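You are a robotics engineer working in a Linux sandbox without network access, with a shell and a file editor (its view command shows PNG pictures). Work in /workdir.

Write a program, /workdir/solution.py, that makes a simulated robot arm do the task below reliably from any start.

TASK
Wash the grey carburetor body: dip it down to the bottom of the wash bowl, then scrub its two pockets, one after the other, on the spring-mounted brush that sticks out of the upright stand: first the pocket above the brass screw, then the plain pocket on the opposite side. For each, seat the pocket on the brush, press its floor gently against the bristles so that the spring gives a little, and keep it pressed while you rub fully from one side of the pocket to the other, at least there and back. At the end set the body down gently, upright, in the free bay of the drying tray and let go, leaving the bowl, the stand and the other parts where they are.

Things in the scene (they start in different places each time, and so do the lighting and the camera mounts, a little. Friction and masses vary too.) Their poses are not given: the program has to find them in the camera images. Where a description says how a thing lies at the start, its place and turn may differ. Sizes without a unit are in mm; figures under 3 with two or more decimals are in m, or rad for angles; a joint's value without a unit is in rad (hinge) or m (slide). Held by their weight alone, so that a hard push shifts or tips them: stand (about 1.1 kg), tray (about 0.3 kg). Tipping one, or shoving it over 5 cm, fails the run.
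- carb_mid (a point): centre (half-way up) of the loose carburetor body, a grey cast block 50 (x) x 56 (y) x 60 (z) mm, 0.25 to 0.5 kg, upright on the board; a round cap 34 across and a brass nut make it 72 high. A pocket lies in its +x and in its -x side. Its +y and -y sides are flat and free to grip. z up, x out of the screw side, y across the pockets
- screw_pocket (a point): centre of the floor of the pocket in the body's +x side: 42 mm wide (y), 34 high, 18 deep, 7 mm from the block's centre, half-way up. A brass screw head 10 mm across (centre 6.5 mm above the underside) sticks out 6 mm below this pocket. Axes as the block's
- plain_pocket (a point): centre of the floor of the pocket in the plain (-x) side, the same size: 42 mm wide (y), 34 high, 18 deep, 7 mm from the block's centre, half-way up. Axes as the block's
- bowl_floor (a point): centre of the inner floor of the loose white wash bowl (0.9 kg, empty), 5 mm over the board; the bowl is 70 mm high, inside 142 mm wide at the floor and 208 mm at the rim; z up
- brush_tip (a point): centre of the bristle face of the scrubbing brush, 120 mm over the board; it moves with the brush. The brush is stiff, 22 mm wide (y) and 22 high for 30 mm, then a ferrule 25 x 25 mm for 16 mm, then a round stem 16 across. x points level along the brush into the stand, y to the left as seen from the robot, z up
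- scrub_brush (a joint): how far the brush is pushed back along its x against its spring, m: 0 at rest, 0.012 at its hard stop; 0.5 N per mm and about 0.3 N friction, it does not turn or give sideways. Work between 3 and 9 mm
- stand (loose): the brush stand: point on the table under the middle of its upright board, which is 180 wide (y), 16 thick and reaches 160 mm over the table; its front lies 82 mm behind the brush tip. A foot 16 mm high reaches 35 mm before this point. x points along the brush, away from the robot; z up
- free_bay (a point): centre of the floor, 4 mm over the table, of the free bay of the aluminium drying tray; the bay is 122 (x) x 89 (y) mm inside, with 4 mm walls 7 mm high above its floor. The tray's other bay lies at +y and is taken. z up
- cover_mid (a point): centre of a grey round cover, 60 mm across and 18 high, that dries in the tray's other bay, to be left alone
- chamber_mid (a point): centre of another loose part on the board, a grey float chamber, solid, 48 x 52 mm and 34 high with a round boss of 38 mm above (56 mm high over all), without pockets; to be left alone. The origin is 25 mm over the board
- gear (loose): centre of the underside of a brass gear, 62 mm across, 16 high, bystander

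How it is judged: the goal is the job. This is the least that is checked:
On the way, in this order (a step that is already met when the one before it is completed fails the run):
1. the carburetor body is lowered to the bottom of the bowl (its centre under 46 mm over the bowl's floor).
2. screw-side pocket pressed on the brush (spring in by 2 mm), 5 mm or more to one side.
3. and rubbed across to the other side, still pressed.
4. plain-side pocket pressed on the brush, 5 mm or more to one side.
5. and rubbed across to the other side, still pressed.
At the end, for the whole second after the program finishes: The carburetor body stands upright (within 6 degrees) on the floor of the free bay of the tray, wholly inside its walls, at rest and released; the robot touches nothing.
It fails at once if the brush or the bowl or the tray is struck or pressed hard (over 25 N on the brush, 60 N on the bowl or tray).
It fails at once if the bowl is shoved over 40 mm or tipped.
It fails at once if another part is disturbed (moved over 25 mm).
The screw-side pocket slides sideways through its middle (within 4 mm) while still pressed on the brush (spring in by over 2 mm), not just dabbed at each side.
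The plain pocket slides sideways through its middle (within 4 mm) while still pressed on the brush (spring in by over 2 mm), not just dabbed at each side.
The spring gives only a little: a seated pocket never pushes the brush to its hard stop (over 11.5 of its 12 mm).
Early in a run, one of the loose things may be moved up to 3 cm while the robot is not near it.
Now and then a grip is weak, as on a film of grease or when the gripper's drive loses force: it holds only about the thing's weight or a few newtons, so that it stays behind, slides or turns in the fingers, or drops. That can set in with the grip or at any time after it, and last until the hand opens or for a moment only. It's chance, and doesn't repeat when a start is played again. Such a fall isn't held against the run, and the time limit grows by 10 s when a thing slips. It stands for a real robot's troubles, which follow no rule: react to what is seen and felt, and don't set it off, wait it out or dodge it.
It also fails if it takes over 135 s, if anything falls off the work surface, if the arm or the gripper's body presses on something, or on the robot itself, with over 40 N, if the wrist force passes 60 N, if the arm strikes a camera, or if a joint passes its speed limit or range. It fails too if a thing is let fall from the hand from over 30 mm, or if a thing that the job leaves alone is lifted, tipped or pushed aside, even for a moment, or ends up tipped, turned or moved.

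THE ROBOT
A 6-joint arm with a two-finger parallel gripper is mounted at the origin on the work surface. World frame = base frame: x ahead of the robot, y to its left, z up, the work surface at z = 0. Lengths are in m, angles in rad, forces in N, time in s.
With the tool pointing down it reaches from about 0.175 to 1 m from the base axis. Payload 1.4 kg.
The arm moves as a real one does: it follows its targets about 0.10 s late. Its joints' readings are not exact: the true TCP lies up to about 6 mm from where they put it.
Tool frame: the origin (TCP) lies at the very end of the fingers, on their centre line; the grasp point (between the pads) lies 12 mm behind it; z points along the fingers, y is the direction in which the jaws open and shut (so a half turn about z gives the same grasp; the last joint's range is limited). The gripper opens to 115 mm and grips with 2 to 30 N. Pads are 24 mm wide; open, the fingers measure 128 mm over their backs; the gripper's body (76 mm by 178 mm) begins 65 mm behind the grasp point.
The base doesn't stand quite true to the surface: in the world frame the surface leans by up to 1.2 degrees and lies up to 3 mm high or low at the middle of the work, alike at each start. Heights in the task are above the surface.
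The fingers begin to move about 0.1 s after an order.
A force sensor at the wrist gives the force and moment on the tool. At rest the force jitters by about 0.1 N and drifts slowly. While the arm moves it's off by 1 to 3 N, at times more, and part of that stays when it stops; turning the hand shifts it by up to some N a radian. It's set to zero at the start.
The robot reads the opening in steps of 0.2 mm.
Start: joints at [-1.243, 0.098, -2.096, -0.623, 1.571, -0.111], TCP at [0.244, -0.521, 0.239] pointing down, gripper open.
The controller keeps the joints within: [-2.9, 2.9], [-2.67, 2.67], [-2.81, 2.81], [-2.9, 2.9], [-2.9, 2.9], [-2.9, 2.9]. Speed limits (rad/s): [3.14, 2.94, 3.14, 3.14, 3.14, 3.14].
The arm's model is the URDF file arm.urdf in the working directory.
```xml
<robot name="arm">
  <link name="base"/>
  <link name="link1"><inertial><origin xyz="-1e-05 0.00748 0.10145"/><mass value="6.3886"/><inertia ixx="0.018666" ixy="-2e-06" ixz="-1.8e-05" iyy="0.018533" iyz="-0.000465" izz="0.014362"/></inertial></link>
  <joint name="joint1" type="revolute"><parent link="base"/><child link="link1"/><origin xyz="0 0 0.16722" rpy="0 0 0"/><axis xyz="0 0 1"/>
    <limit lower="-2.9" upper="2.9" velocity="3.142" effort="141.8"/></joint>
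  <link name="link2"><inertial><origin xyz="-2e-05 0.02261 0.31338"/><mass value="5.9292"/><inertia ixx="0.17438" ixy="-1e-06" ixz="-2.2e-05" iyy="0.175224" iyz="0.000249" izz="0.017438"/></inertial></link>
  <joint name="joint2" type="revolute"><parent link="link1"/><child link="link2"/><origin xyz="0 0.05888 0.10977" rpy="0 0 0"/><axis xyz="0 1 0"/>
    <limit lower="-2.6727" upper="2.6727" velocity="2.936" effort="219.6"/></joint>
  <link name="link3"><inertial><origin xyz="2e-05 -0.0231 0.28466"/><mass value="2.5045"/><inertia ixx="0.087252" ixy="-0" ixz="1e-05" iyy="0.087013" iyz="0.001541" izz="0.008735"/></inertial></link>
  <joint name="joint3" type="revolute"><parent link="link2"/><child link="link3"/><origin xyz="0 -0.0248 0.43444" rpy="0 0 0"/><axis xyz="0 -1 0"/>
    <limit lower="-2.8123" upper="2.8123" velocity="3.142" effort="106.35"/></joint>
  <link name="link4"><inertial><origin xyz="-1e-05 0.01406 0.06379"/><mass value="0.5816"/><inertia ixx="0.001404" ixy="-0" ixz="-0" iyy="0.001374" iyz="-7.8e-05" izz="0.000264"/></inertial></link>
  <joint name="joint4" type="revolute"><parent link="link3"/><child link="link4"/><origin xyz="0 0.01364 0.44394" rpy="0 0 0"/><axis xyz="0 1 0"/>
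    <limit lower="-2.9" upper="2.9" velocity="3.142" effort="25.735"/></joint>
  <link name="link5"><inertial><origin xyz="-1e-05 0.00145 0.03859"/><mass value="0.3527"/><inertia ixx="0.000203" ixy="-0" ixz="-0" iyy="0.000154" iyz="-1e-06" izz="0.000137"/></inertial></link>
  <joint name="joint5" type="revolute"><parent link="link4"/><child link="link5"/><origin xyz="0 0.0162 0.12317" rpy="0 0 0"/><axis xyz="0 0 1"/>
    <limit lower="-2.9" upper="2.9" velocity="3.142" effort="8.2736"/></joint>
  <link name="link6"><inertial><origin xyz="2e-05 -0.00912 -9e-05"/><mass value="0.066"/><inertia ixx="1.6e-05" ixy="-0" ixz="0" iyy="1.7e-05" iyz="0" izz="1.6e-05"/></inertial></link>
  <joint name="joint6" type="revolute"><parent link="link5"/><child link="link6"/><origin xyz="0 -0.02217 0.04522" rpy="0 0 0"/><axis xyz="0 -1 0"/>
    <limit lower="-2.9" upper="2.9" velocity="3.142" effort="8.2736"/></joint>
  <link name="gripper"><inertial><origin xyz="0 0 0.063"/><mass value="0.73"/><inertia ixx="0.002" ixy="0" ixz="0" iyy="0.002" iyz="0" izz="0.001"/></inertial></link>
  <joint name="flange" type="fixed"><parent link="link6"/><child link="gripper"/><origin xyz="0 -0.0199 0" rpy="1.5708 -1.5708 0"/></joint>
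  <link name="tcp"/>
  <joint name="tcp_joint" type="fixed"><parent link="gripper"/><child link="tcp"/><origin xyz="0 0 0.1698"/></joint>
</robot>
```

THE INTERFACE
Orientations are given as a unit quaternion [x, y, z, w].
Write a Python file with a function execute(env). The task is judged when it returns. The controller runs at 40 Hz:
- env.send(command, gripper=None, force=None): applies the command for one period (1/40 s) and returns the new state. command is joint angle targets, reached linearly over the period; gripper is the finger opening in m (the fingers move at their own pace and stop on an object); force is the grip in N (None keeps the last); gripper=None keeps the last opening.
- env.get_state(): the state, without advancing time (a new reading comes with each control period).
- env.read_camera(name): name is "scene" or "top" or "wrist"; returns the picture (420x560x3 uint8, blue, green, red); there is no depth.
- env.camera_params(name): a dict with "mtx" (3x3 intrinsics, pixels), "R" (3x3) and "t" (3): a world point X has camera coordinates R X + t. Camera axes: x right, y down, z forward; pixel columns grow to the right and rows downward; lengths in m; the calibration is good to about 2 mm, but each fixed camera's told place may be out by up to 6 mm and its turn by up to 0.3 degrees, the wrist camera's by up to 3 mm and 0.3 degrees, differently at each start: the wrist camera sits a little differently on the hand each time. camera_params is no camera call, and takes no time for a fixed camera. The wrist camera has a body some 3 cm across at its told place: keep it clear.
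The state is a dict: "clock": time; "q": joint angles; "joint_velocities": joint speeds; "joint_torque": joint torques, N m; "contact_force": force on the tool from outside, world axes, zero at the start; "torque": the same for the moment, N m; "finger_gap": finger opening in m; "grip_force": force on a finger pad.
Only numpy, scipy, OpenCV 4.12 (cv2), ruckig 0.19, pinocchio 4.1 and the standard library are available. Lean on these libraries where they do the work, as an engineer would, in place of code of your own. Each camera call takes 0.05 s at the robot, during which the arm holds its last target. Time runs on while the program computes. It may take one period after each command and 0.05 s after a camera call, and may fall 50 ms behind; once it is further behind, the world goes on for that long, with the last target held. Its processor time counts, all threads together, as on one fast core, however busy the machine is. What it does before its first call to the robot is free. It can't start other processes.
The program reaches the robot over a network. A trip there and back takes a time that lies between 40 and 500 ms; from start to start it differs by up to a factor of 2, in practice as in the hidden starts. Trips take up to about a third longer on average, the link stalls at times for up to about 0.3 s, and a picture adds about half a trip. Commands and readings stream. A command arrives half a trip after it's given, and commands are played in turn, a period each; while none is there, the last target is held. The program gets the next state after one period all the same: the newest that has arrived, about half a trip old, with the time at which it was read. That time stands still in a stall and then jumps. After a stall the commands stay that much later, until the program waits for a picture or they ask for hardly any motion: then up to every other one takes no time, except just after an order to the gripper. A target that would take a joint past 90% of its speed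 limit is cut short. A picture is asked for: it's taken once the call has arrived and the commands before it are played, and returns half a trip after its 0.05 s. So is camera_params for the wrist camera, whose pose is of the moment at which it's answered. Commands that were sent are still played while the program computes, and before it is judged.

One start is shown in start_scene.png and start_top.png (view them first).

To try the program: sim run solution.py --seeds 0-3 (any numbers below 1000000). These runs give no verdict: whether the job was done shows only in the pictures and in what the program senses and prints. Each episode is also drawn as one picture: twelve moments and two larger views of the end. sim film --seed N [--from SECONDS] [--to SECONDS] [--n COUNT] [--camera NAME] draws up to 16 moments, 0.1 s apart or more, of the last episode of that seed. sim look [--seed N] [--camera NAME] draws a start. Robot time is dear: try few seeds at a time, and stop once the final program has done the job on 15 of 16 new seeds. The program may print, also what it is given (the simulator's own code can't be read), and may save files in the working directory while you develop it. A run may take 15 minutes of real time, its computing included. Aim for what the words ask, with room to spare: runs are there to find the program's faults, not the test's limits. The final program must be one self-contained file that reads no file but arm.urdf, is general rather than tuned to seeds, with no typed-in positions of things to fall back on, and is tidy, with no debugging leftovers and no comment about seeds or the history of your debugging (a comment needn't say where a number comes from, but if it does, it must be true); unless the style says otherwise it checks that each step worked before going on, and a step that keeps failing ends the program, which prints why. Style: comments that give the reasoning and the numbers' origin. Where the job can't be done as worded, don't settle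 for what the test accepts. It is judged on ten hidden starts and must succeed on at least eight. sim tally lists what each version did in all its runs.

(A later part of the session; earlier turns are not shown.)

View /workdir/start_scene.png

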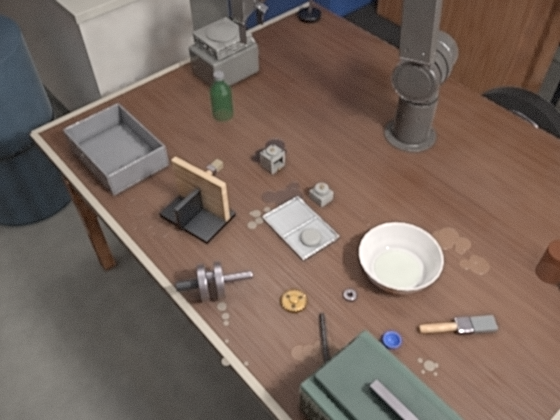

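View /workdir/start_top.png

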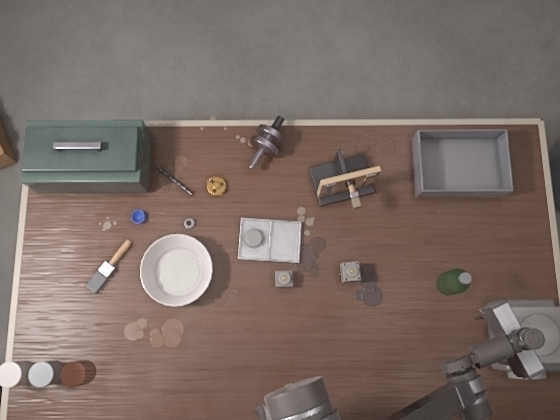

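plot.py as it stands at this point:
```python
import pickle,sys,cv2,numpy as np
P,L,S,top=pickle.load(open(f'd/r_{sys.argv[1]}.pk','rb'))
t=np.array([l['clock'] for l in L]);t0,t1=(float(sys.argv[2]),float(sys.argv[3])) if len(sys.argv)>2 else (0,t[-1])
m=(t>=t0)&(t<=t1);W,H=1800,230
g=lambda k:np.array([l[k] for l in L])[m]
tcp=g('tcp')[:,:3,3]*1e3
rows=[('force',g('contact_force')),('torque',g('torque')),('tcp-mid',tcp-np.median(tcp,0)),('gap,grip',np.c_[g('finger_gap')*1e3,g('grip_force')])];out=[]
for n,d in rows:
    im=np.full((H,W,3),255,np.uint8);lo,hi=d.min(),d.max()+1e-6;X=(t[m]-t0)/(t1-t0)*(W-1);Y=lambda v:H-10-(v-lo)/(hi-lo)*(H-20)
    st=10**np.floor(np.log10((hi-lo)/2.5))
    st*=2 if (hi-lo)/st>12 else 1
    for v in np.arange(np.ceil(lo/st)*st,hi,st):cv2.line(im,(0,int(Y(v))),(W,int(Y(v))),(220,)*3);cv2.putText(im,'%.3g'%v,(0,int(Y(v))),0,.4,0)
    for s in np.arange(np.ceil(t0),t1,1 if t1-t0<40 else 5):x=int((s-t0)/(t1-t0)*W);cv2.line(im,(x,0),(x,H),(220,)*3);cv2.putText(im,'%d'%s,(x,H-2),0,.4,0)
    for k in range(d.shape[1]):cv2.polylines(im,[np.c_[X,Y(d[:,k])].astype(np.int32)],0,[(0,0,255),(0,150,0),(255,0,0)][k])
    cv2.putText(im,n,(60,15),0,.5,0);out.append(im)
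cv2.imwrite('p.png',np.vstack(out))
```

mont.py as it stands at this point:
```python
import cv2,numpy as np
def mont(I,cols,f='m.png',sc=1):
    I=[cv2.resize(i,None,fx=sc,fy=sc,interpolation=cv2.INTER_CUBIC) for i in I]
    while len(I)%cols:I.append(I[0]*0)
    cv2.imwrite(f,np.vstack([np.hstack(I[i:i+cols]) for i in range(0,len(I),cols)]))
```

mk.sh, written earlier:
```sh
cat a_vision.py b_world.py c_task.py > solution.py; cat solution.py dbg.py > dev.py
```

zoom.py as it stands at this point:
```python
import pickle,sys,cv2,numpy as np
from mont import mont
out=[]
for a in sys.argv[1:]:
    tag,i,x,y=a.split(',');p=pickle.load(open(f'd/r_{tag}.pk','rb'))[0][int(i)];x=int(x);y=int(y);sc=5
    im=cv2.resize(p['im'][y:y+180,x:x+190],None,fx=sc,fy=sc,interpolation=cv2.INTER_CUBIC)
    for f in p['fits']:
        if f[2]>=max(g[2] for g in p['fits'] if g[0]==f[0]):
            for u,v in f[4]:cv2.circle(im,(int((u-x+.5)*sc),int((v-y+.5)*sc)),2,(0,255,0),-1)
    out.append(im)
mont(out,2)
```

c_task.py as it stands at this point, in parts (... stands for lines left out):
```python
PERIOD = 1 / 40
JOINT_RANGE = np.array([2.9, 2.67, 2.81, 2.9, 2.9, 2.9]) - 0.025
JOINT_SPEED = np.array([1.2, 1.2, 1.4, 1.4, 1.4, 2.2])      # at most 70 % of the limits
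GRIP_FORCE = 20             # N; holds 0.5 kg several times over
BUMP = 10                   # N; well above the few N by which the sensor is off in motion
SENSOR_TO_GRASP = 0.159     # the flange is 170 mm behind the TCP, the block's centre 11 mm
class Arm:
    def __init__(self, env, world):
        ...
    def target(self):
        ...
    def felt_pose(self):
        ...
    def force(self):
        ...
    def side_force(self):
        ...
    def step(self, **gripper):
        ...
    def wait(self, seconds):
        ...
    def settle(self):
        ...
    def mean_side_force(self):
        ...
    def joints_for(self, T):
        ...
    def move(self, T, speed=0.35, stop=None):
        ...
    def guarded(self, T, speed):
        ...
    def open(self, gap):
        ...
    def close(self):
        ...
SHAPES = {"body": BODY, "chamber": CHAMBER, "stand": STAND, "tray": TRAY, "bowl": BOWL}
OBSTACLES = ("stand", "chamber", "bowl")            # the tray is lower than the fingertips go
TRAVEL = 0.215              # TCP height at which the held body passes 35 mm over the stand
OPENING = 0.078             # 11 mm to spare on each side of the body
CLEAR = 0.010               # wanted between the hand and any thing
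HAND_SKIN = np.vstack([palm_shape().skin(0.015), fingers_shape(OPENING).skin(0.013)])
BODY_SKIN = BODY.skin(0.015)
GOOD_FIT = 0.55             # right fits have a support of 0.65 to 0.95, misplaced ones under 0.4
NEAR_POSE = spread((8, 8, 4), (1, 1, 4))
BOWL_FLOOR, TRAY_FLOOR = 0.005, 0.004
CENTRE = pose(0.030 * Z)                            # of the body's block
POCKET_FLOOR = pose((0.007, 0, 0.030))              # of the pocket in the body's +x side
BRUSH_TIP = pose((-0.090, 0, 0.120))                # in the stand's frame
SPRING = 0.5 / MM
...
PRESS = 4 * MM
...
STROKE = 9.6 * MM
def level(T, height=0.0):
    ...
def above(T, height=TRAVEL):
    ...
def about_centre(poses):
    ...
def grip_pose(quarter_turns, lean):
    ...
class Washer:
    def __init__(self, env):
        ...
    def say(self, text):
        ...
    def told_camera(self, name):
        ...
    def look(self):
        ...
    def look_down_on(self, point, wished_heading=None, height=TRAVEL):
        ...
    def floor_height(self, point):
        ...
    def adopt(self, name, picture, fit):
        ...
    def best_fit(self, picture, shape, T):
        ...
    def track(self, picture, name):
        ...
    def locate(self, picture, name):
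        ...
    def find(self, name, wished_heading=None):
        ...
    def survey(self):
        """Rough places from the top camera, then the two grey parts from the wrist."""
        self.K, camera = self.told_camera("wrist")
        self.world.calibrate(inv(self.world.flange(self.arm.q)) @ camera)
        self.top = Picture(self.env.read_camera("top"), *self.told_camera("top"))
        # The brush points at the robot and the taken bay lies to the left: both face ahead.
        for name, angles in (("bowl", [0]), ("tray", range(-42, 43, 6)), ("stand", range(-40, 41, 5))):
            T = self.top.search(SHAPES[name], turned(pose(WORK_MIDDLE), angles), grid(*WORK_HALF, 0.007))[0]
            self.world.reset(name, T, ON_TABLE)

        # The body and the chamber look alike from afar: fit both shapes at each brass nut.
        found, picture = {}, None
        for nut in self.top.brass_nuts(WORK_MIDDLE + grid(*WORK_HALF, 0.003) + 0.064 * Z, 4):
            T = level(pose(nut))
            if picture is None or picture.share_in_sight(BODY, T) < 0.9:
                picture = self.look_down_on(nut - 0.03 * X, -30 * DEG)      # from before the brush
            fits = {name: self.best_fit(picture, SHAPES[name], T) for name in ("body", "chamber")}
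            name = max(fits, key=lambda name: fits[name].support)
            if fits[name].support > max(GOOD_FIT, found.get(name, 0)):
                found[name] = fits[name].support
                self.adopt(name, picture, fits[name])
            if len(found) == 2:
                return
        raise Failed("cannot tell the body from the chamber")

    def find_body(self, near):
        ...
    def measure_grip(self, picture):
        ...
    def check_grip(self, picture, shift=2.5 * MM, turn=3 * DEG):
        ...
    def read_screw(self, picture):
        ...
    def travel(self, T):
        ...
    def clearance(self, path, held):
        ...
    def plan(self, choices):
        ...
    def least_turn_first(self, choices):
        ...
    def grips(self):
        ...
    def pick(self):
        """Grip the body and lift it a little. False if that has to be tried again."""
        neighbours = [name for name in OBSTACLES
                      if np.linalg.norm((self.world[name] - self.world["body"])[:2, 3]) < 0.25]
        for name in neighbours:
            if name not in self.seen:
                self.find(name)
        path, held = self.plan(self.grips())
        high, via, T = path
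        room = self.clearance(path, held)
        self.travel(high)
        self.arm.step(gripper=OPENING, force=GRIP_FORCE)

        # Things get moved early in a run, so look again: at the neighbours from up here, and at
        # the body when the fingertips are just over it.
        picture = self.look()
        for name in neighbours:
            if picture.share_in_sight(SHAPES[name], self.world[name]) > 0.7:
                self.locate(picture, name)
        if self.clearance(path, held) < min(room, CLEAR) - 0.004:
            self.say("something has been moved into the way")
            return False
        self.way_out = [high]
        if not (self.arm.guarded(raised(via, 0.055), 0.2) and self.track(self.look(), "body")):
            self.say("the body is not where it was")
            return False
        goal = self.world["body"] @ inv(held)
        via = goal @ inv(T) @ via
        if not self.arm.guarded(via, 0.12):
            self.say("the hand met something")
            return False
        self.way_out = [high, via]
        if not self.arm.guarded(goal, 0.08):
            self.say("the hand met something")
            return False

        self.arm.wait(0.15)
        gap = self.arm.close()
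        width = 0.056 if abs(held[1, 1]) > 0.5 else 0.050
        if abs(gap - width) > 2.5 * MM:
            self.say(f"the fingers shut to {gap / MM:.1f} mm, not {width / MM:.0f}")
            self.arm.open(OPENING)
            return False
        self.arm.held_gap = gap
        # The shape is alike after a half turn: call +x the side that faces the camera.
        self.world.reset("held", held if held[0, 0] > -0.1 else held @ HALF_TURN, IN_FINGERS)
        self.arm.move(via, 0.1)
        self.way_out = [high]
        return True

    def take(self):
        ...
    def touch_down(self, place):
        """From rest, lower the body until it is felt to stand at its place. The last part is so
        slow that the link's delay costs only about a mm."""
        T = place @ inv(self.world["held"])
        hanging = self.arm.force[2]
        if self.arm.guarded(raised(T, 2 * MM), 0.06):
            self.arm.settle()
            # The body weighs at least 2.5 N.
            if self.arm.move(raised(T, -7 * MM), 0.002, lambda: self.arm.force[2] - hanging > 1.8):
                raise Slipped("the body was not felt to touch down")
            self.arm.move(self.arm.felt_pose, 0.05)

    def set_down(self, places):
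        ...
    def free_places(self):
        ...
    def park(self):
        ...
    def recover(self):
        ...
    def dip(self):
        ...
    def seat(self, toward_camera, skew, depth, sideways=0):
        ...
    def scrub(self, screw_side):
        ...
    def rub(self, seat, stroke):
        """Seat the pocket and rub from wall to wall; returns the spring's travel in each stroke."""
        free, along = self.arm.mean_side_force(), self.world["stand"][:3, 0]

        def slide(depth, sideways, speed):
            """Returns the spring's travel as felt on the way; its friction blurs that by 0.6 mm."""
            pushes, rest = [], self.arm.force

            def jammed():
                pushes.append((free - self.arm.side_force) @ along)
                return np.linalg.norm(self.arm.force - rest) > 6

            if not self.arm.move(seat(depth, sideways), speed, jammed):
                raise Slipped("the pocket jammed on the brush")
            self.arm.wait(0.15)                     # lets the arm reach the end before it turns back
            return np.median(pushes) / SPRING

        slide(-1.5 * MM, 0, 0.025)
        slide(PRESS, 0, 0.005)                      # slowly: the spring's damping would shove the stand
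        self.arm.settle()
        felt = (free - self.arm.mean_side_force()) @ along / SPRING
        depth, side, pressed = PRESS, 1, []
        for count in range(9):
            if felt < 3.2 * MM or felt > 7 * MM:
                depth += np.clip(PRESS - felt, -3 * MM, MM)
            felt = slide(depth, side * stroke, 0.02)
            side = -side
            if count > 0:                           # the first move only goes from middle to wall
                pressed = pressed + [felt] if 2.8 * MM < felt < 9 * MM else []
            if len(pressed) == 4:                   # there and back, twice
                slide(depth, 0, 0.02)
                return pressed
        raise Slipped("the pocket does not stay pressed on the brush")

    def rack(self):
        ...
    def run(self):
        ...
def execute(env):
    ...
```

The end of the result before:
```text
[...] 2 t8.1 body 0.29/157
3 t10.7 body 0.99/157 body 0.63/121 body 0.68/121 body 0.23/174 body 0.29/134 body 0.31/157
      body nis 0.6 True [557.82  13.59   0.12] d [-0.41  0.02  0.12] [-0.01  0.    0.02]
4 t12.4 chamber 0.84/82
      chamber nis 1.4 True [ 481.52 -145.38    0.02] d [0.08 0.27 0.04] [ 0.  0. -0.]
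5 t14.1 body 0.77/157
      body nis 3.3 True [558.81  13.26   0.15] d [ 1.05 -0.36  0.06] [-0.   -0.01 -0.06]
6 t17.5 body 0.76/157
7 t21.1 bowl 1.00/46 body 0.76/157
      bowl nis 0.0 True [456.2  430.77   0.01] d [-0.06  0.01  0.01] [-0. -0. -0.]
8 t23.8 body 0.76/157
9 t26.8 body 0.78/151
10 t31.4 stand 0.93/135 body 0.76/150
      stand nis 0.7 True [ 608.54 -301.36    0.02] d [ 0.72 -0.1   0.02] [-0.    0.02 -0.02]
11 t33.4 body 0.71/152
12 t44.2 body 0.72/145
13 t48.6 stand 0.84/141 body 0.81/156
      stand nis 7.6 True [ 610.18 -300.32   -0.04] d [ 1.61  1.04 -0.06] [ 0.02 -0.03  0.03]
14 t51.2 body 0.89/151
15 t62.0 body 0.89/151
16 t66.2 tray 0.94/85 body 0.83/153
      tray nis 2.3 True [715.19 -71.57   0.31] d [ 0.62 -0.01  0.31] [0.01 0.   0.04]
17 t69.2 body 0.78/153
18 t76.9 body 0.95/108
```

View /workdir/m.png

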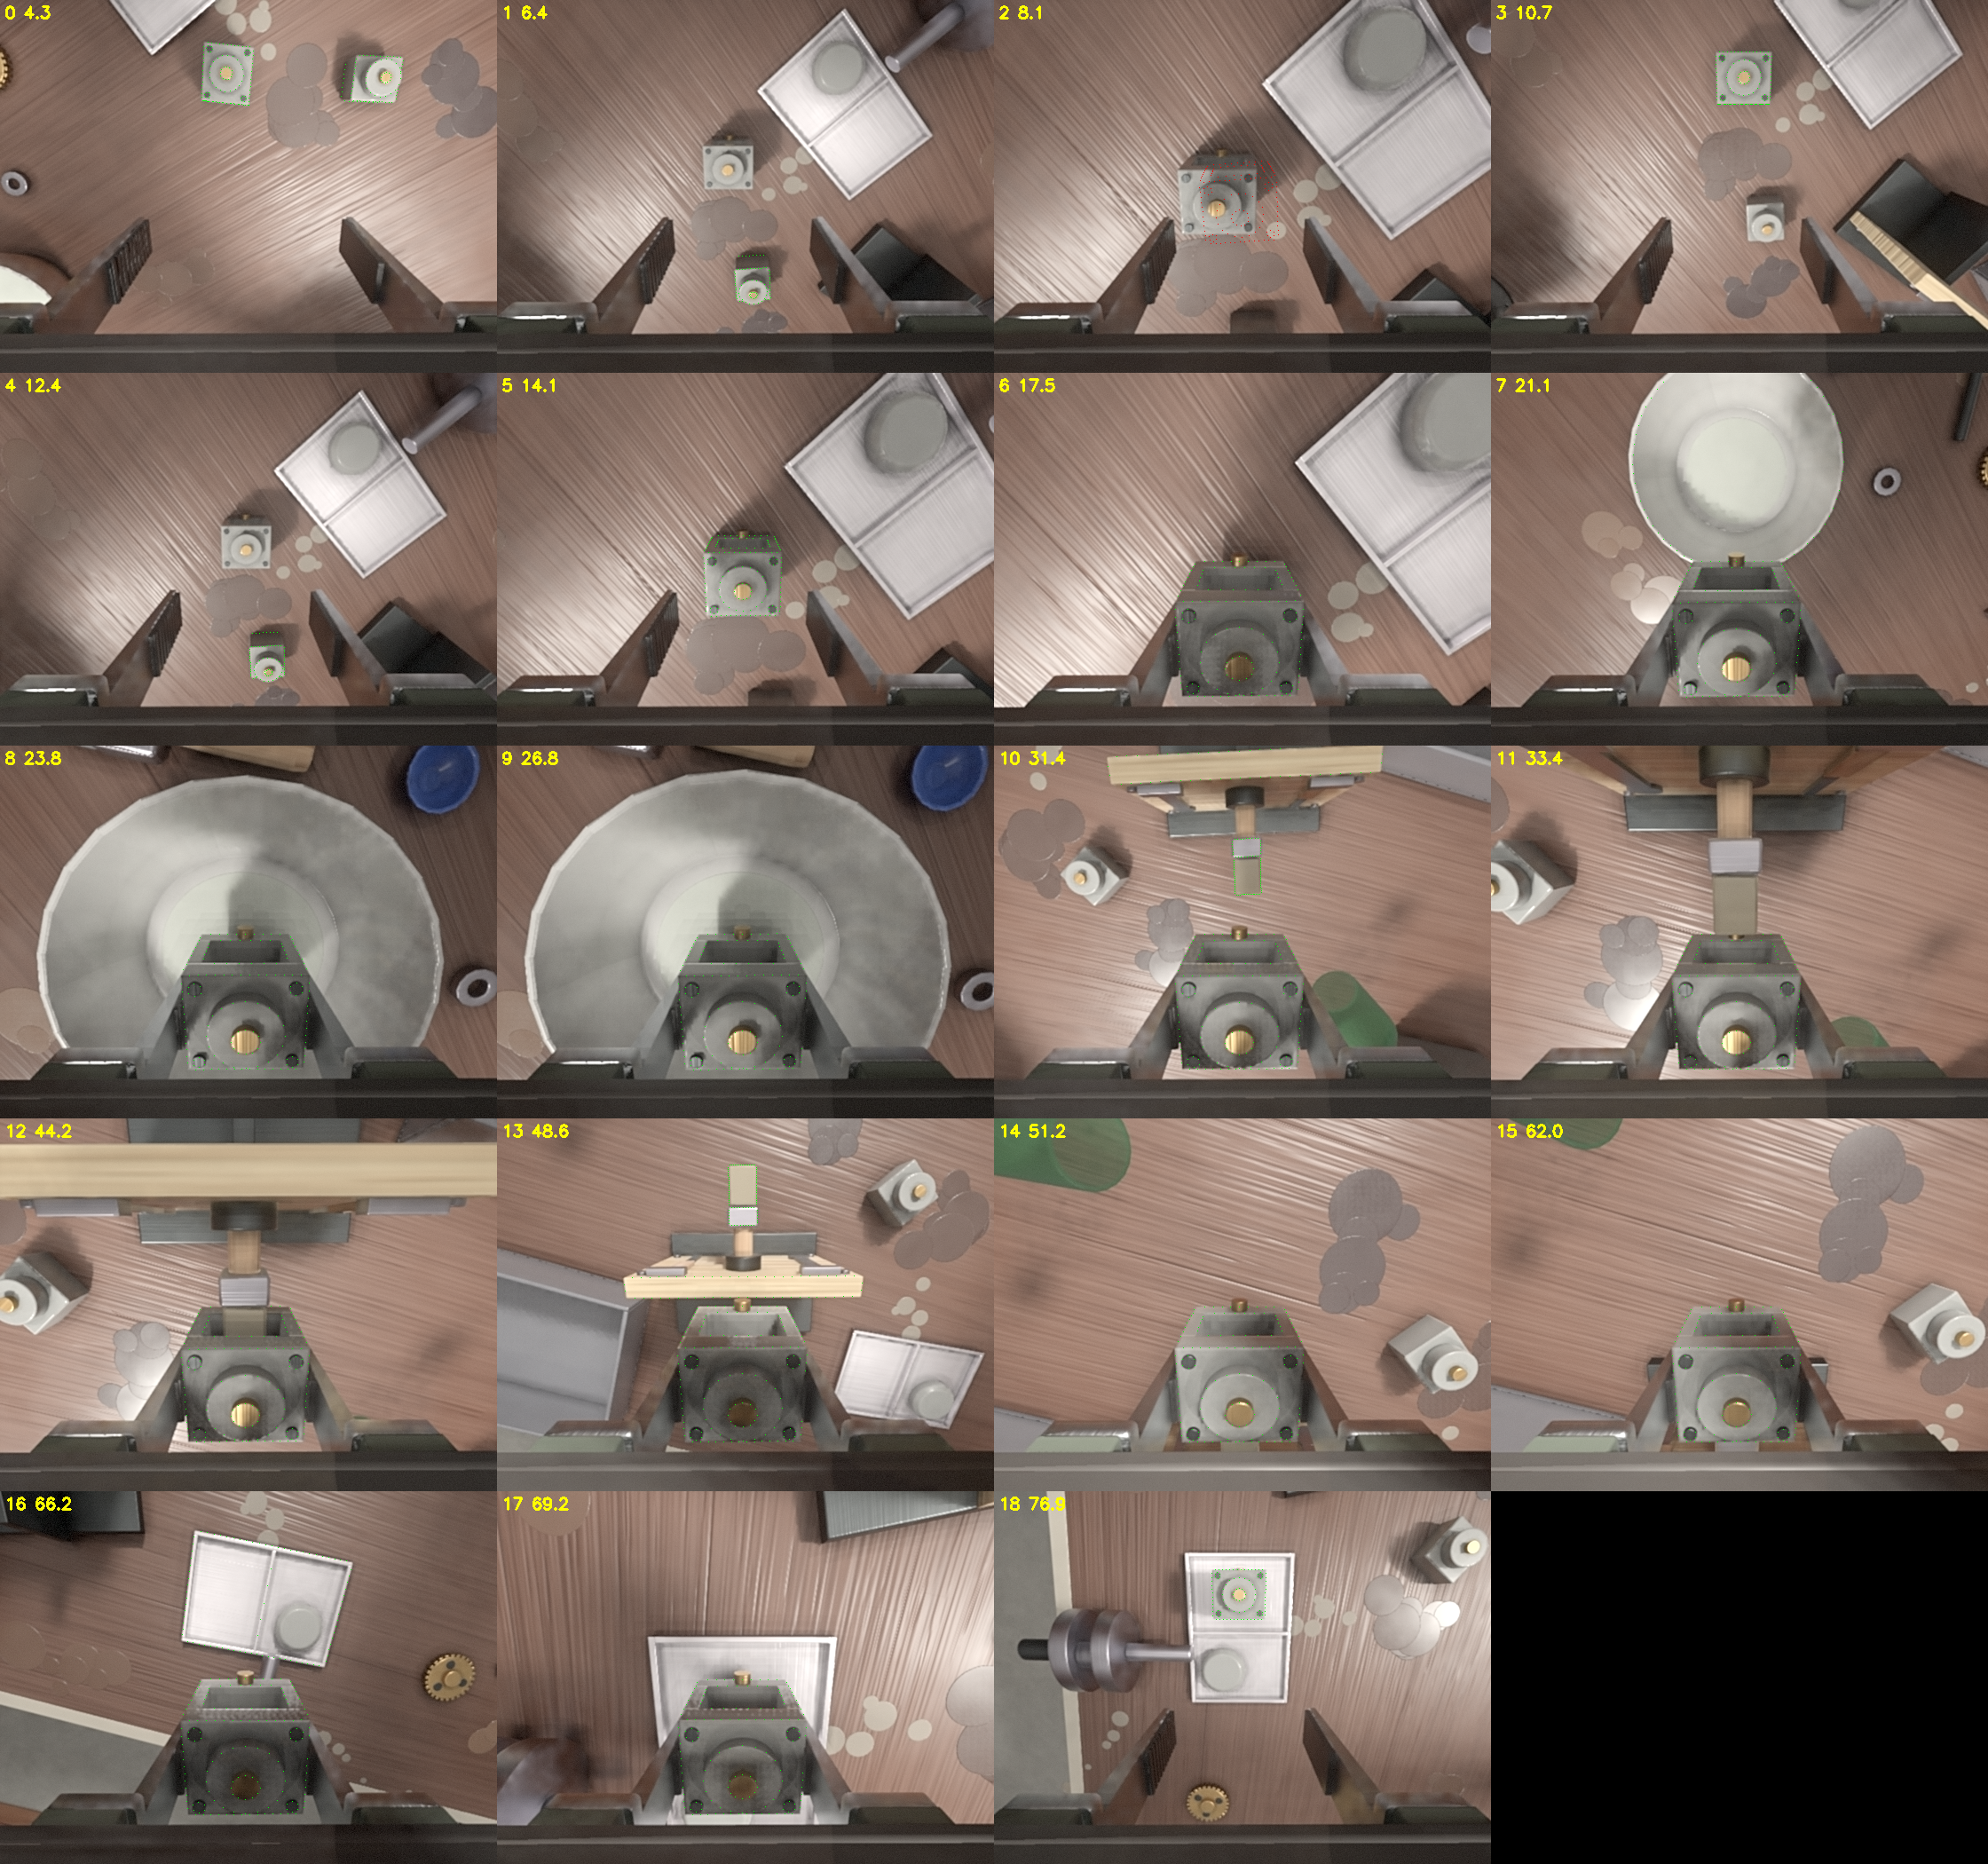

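```bash
cd /workdir; cat > chk.py <<'E'
exec(open('solution.py').read())
import pickle,sys
np.set_printoptions(precision=2,suppress=True,linewidth=170)
F=Shape();F.rectangle((-58.9,-45.1),(-11.4,11.4),132.5,1)
Bd=Shape();Bd.line((-8,-45,160),(-8,45,160),3);Bd.line((8,-45,160),(8,45,160),3)
for tag in sys.argv[1:]:
    P,L,S,top=pickle.load(open(f'd/r_{tag}.pk','rb'));o=tag
    get=lambda p,n,i:nudged(p['anchor'][n],p['x'][6*i:6*i+6])
    for p in P:
        if 'held' not in p['anchor'] or p['gap']>.06:continue
        St=get(p,'stand',6);pic=Picture(p['im'],p['K'],p['cam']);B=p['cam']@inv(get(p,'mount',1))@get(p,'held',4);loc=inv(St@BRUSH_TIP)@B@POCKET_FLOOR
        if loc[0,0]>.9 and np.linalg.norm(loc[:3,3])<.012:
            f=pic.fit(F,St@pose(loc[0,3]*X),spread((3,3,.1),.05),(5,3,2));b=pic.fit(Bd,St,spread((3,.01,.1),.05),(10,6,3,2))
            fl,bl=(inv(St)@f.pose)[:3,3]*1e3,(inv(St)@b.pose)[:3,3]*1e3
            o+=' | depth %.1f ferrule %.1f y %.1f board %.1f => spring %.1f (%.2f %.2f)'%(loc[0,3]*1e3,fl[0],fl[1]-loc[1,3]*1e3,bl[0],fl[0]-bl[0],f.support,b.support)
    t=np.array([l['clock'] for l in L]);fz=np.array([l['contact_force'][2] for l in L]);last=-9
    for i,l in enumerate(L):
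        pp=[p for p in P if p['t']<l['clock']]
        if not pp or 'held' not in pp[-1]['anchor'] or pp[-1]['gap']>.06:continue
        p=pp[-1];H=[u[3] for u in p['ups'] if u[0]=='held']
        if not H:continue
        z=(l['tcp']@H[-1])[2,3];i0=np.searchsorted(t,p['t'])
        if z<.012 and fz[i]-fz[i0]>2 and t[i]>last+5 and l['finger_gap']<.06:last=t[i];o+=' | touch t%.0f z%.1f pk%.0f'%(t[i],z*1e3,fz[i:i+50].max()-fz[i0])
    print(o)
E
python3 chk.py 2fdd a4a7 c9a5 d77f; python3 plot.py d77f 20 46
```

View /workdir/p.png

```text
2fdd | depth 4.1 ferrule 3.9 y -0.3 board 1.5 => spring 2.3 (0.92 0.85) | touch t32 z2.7 pk10 | touch t78 z4.3 pk8
a4a7 | depth 4.1 ferrule 4.3 y 0.1 board 0.3 => spring 4.0 (0.74 0.97) | touch t32 z4.7 pk14 | touch t81 z3.2 pk10
c9a5 | depth 4.1 ferrule 4.4 y 0.1 board 0.5 => spring 3.9 (0.81 0.98) | touch t17 z0.3 pk8 | touch t39 z2.3 pk8 | touch t86 z1.4 pk7
d77f | depth 4.1 ferrule 4.9 y -0.2 board 0.9 => spring 4.1 (0.86 0.97) | touch t25 z7.5 pk7 | touch t73 z2.0 pk6
```

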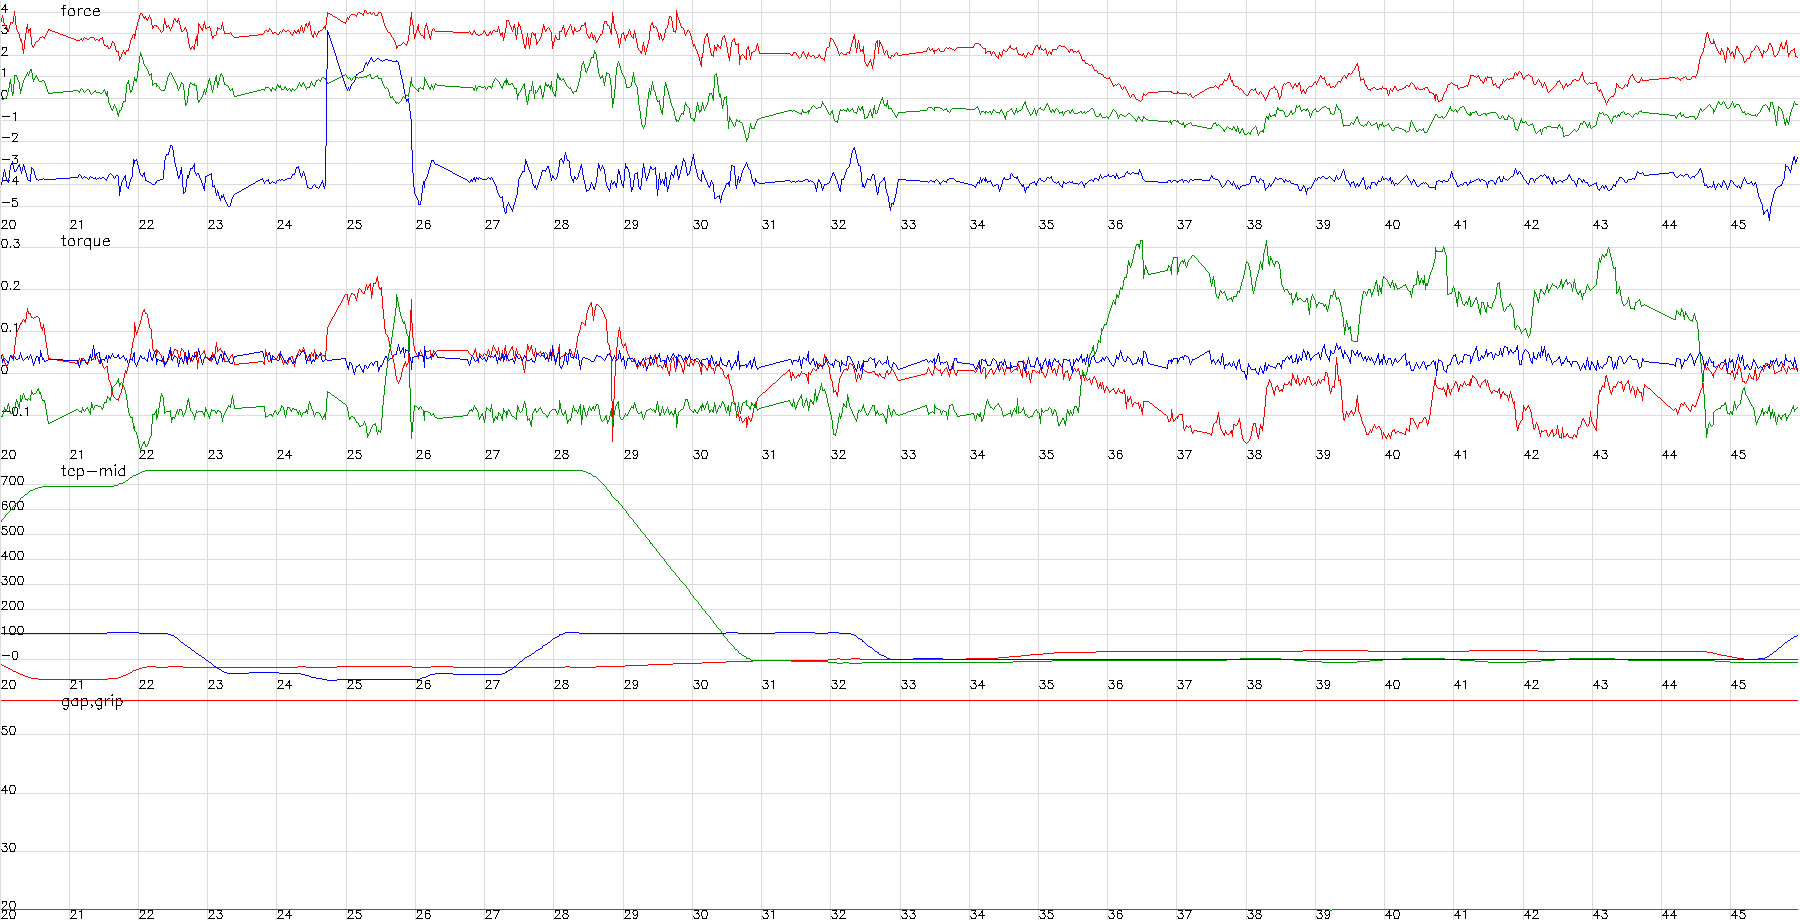

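```bash
cd /workdir; cat > chk2.py <<'E'
exec(open('solution.py').read())
import pickle,sys
from mont import mont
out=[]
for tag in sys.argv[1:]:
    P,L,S,top=pickle.load(open(f'd/r_{tag}.pk','rb'))
    get=lambda p,n,i:nudged(p['anchor'][n],p['x'][6*i:6*i+6])
    for p in P:
        if 'held' not in p['anchor'] or p['gap']>.06:continue
        St=get(p,'stand',6);pic=Picture(p['im'],p['K'],p['cam']);B=p['cam']@inv(get(p,'mount',1))@get(p,'held',4);loc=inv(St@BRUSH_TIP)@B@POCKET_FLOOR
        if loc[0,0]>.9 and np.linalg.norm(loc[:3,3])<.04:
            x,y=np.meshgrid(np.arange(-10,-70,-.1),np.arange(-11,11,.1),indexing='ij')
            uv=pic.pixels(apply(inv(p['cam'])@St,np.stack([x,y,0*x+134],-1)*MM)).astype(np.float32)
            im=cv2.remap(p['im'],uv,None,cv2.INTER_CUBIC);im=cv2.normalize(im,None,0,255,cv2.NORM_MINMAX)
            for k in range(0,600,10):cv2.line(im,(0,k),(25 if k%50==0 else 10,k),(0,255,0))
            out.append(im)
mont(out,8)
E
python3 chk2.py 2fdd a4a7 c9a5 d77f; python3 plot.py 2fdd 56 70
```

View /workdir/m.png

View /workdir/p.png

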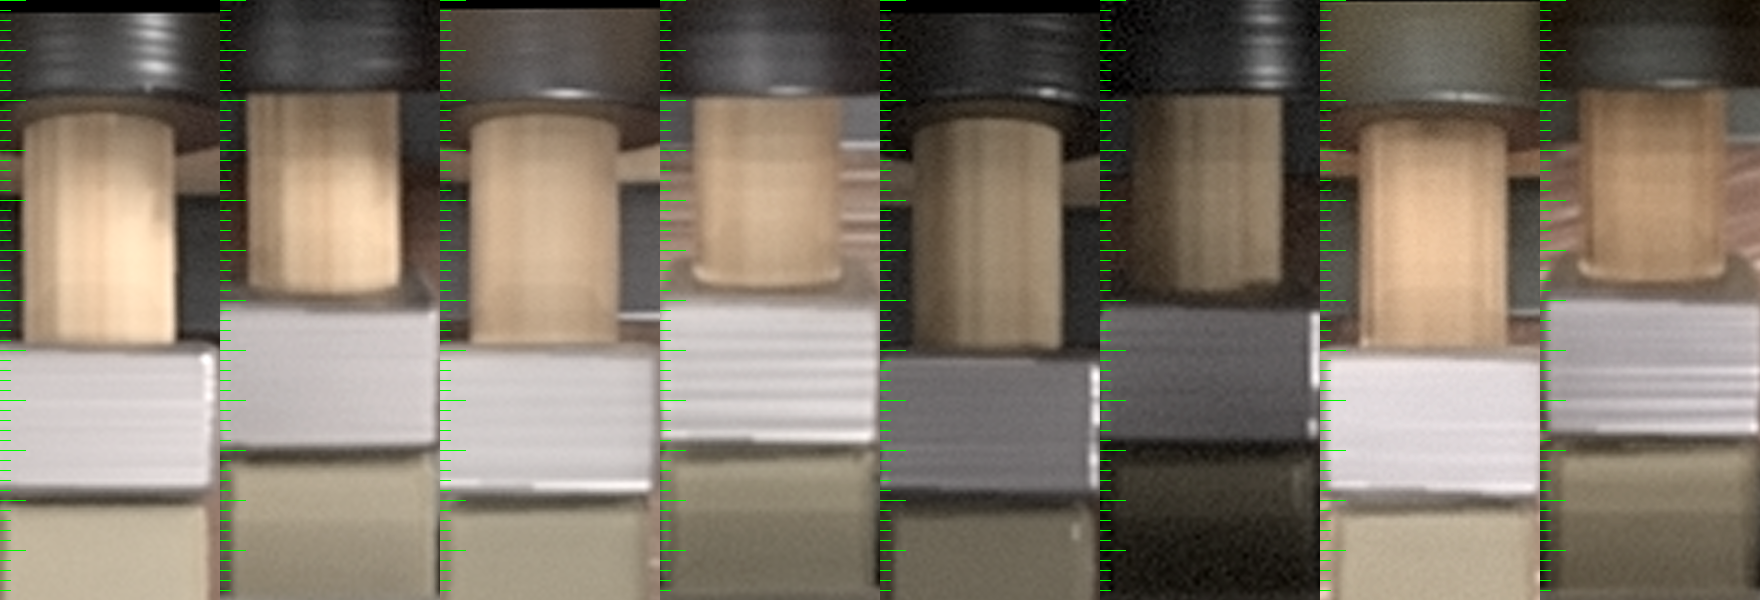

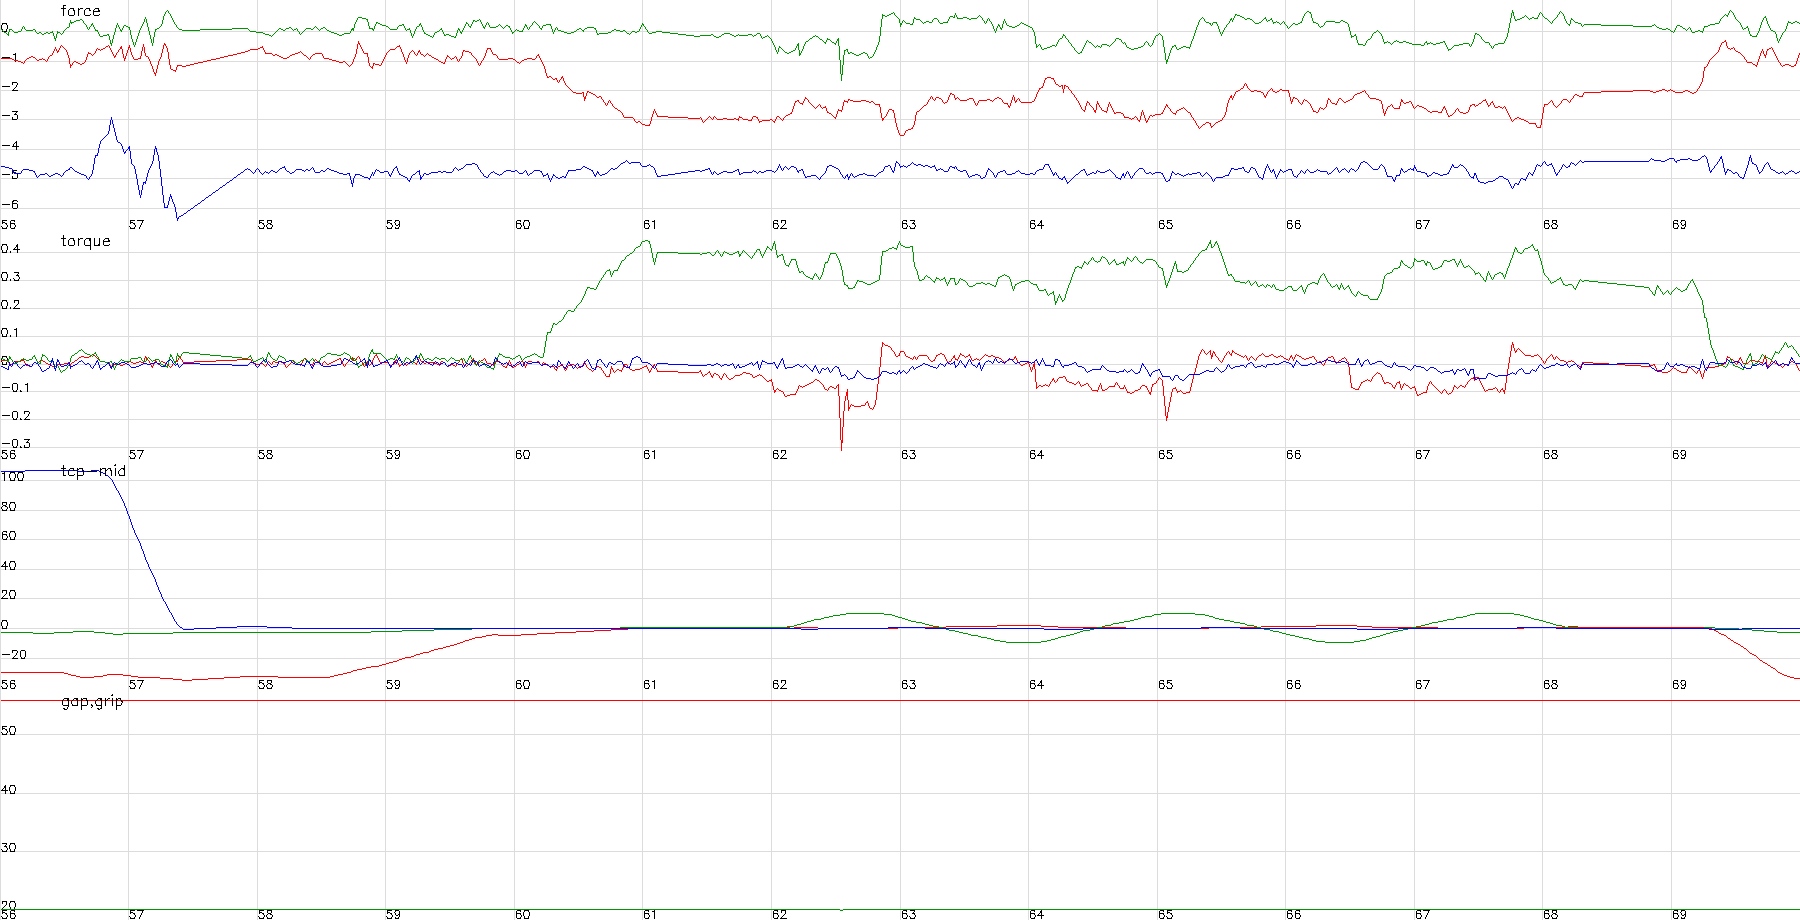

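```bash
cd /workdir; python3 - <<'E'
s=open('c_task.py').read()
def rep(a,b):
    global s
    assert a in s,a
    s=s.replace(a,b)
a=s.index("        path, held = self.plan(self.grips())");b=s.index("        self.way_out = [high]\n        if not (self.arm.guarded(raised(via")
s=s[:a]+'''        self.travel(self.plan(self.grips())[0][0])
        self.arm.step(gripper=OPENING, force=GRIP_FORCE)

        # Things get moved early in a run, so look again and plan again, and take a last look at
        # the body when the fingertips are just over it.
        picture = self.look()
        for name in neighbours + ["body"] * bool(self.world["body"][2, 2] > 0.999):
            if picture.share_in_sight(SHAPES[name], self.world[name]) > 0.7:
                self.locate(picture, name)
        (high, via, T), held = self.plan(self.grips())
        self.travel(high)
'''+s[b:]
rep('''            fits = {name: self.best_fit(picture, SHAPES[name], T) for name in ("body", "chamber")}
            name = max(fits, key=lambda name: fits[name].support)
            if fits[name].support > max(GOOD_FIT, found.get(name, 0)):
                found[name] = fits[name].support
                self.adopt(name, picture, fits[name])
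''','''            fits = {name: self.best_fit(picture, SHAPES[name], T) for name in ("body", "chamber")}
            name = max(fits, key=lambda name: fits[name].support)
            if fits[name].support > max(GOOD_FIT, found.get(name, 0)):
                found[name] = fits[name].support
                self.adopt(name, picture, fits[name])
''')
rep('''        found, picture = {}, None
''','''        found = {}
''')
rep('''            if picture is None or picture.share_in_sight(BODY, T) < 0.9:
                picture = self.look_down_on(nut - 0.03 * X, -30 * DEG)      # from before the brush
''','''            picture = self.look_down_on(nut - 0.03 * X, -30 * DEG)      # from before the brush
''')
rep("raised(T, 2 * MM), 0.06","raised(T, 4 * MM), 0.06");rep("-7 * MM), 0.002","-7 * MM), 0.003")
rep("costs only about a mm.","costs only a mm or two.")
rep("if felt < 3.2 * MM or felt > 7 * MM:\n                depth += np.clip(PRESS - felt, -3 * MM, MM)","if not 3.1 * MM < felt < 7 * MM:\n                depth += np.clip(3.6 * MM - felt, -3 * MM, 1.5 * MM)")
open('c_task.py','w').write(s)
E
cat > inj.py <<'E'

# fault injection, development only
_exec=execute
class Faulty:
    def __init__(s,env,mode,t0):s.e=env;s.mode=mode;s.t0=t0;s.n=0;s.st=0;s.t=0;s.k=0
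    def __getattr__(s,k):return getattr(s.e,k)
    def send(s,q,gripper=None,force=None):
        w=_W[0][0]
        if s.st==0 and s.t0(w):
            s.st=1;print('INJECT',s.mode,s.t)
            if s.mode=='drop':gripper=0.066
            elif s.mode=='slide':gripper=0.0585
            else:force=2
        elif s.st==1:
            s.n+=1
            if s.mode=='drop' and s.n==12:gripper=0.0;s.st=2
            if s.mode=='slide' and s.n==3:gripper=0.0;s.st=2
        r=s.e.send(q,gripper=gripper,force=force);s.t=r['clock'];return r
def said(k):return any(k in t for _,t in _S)
def execute(env):
    tag=hashlib.md5(env.camera_params('top')['t'].tobytes()).hexdigest()[:4]
    held=lambda w:w.arm.held_gap is not None
    def at_brush(w):return held(w) and np.linalg.norm((w.arm.target[:3,3]-(w.world['stand']@BRUSH_TIP)[:3,3]))<.016
    plan={'2fdd':('drop',lambda w:said('dipped') and w.arm.target[1,3]<.12 and w.arm.target[2,3]>.2),
          'a4a7':('drop',at_brush),
          'd77f':('weak',lambda w:said('dipped') and w.arm.target[2,3]>.1),
          'b1d1':('drop',lambda w:held(w) and w.refuge is not None and w.refuge[2,3]>.003 and w.arm.target[2,3]<.12)}
    _exec(Faulty(env,*plan[tag]))
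E
sh mk.sh; cat dev.py inj.py > devi.py; time sim run devi.py --seeds 2,3,4,6
```

```text
seed 2: ran (96.15 s, 1.01 s of it while the program computed)
  peaks (forces smoothed over 0.04 s; joint_speed as a share of its limit): {'wrist_N': 24.92, 'joint_speed': 0.7}
  printed:
    TAG b1d1
    INJECT drop 21.0917
      22.4 s  the body has slid inf mm and turned inf degrees in the fingers
      46.2 s  dipped: the body was felt to touch the bowl's floor
      64.4 s  scrubbed the screw-side pocket, the spring in by 3.9, 4.0, 4.2, 3.6 mm
      81.6 s  scrubbed the plain pocket, the spring in by 4.5, 4.0, 4.4, 3.9 mm
      94.5 s  the body stands in the free bay
    x [ 0.16  1.78 -3.64 -2.73 -0.67  1.23  2.45 -0.13  1.22  4.43 -0.19  1.52] [ -1.68 -11.86   3.95]
    brass [0. 0.]
seed 3: ran (72.94 s, 3.98 s of it while the program computed)
  peaks (forces smoothed over 0.04 s; joint_speed as a share of its limit): {'wrist_N': 7.94, 'joint_speed': 0.69}
  printed:
    TAG 2fdd
      28.3 s  dipped: the body was felt to touch the bowl's floor
    INJECT drop 30.4333
      31.3 s  the body has left the fingers
      40.8 s  the body is not where it was
      47.6 s  the body is not where it was
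      54.4 s  the body is not where it was
      61.2 s  the body is not where it was
      68.2 s  the body is not where it was
      71.0 s  giving up: the body cannot be gripped
    x [-0.07  2.58 -2.76 -1.99  2.   -2.86  0.89 -0.35  1.31  0.56 -1.97 -1.6 ] [ -3.24 -11.84  -1.28]
    brass [-0.  0.]
seed 4: ran (42.03 s, 1.86 s of it while the program computed)
  peaks (forces smoothed over 0.04 s; joint_speed as a share of its limit): {'wrist_N': 12.41, 'joint_speed': 0.6}
  printed:
    TAG d77f
      14.1 s  the body has slid 25 mm and turned 0 degrees in the fingers
      14.8 s  the body has left the fingers
      35.9 s  dipped: the body was felt to touch the bowl's floor
    INJECT weak 36.2833
      37.1 s  the body has left the fingers
      40.2 s  giving up: there is no room for the hand
    x [-0.04  1.78 -0.51 -2.67  0.95  1.57 -0.66 -0.6   0.57 -1.35  1.88  3.21] [-0.78 -2.98  3.54]
    brass [0.18 0.18]
seed 6: ran (54.36 s, 1.38 s of it while the program computed)
  peaks (forces smoothed over 0.04 s; joint_speed as a share of its limit): {'wrist_N': 36.14, 'joint_speed': 0.33}
  printed:
    TAG a4a7
      28.0 s  dipped: the body was felt to touch the bowl's floor
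    INJECT drop 36.4583
      38.1 s  the body has left the fingers
      52.3 s  giving up: there is no room for the hand
    x [-0.02  3.09 -3.4  -1.21  0.25  2.12 -0.04 -0.99  1.74  0.39  1.75  2.84] [-2.39 -7.21 -4.86]
    brass [-0.  0.]
seed 2 drawn, picture: /workdir/pics/film_40_2.png
seed 3 drawn, picture: /workdir/pics/film_40_3.png
seed 4 drawn, picture: /workdir/pics/film_40_4.png
seed 6 drawn, picture: /workdir/pics/film_40_6.png
4 run

real	2m53.957s
user	0m0.062s
sys	0m0.016s
```

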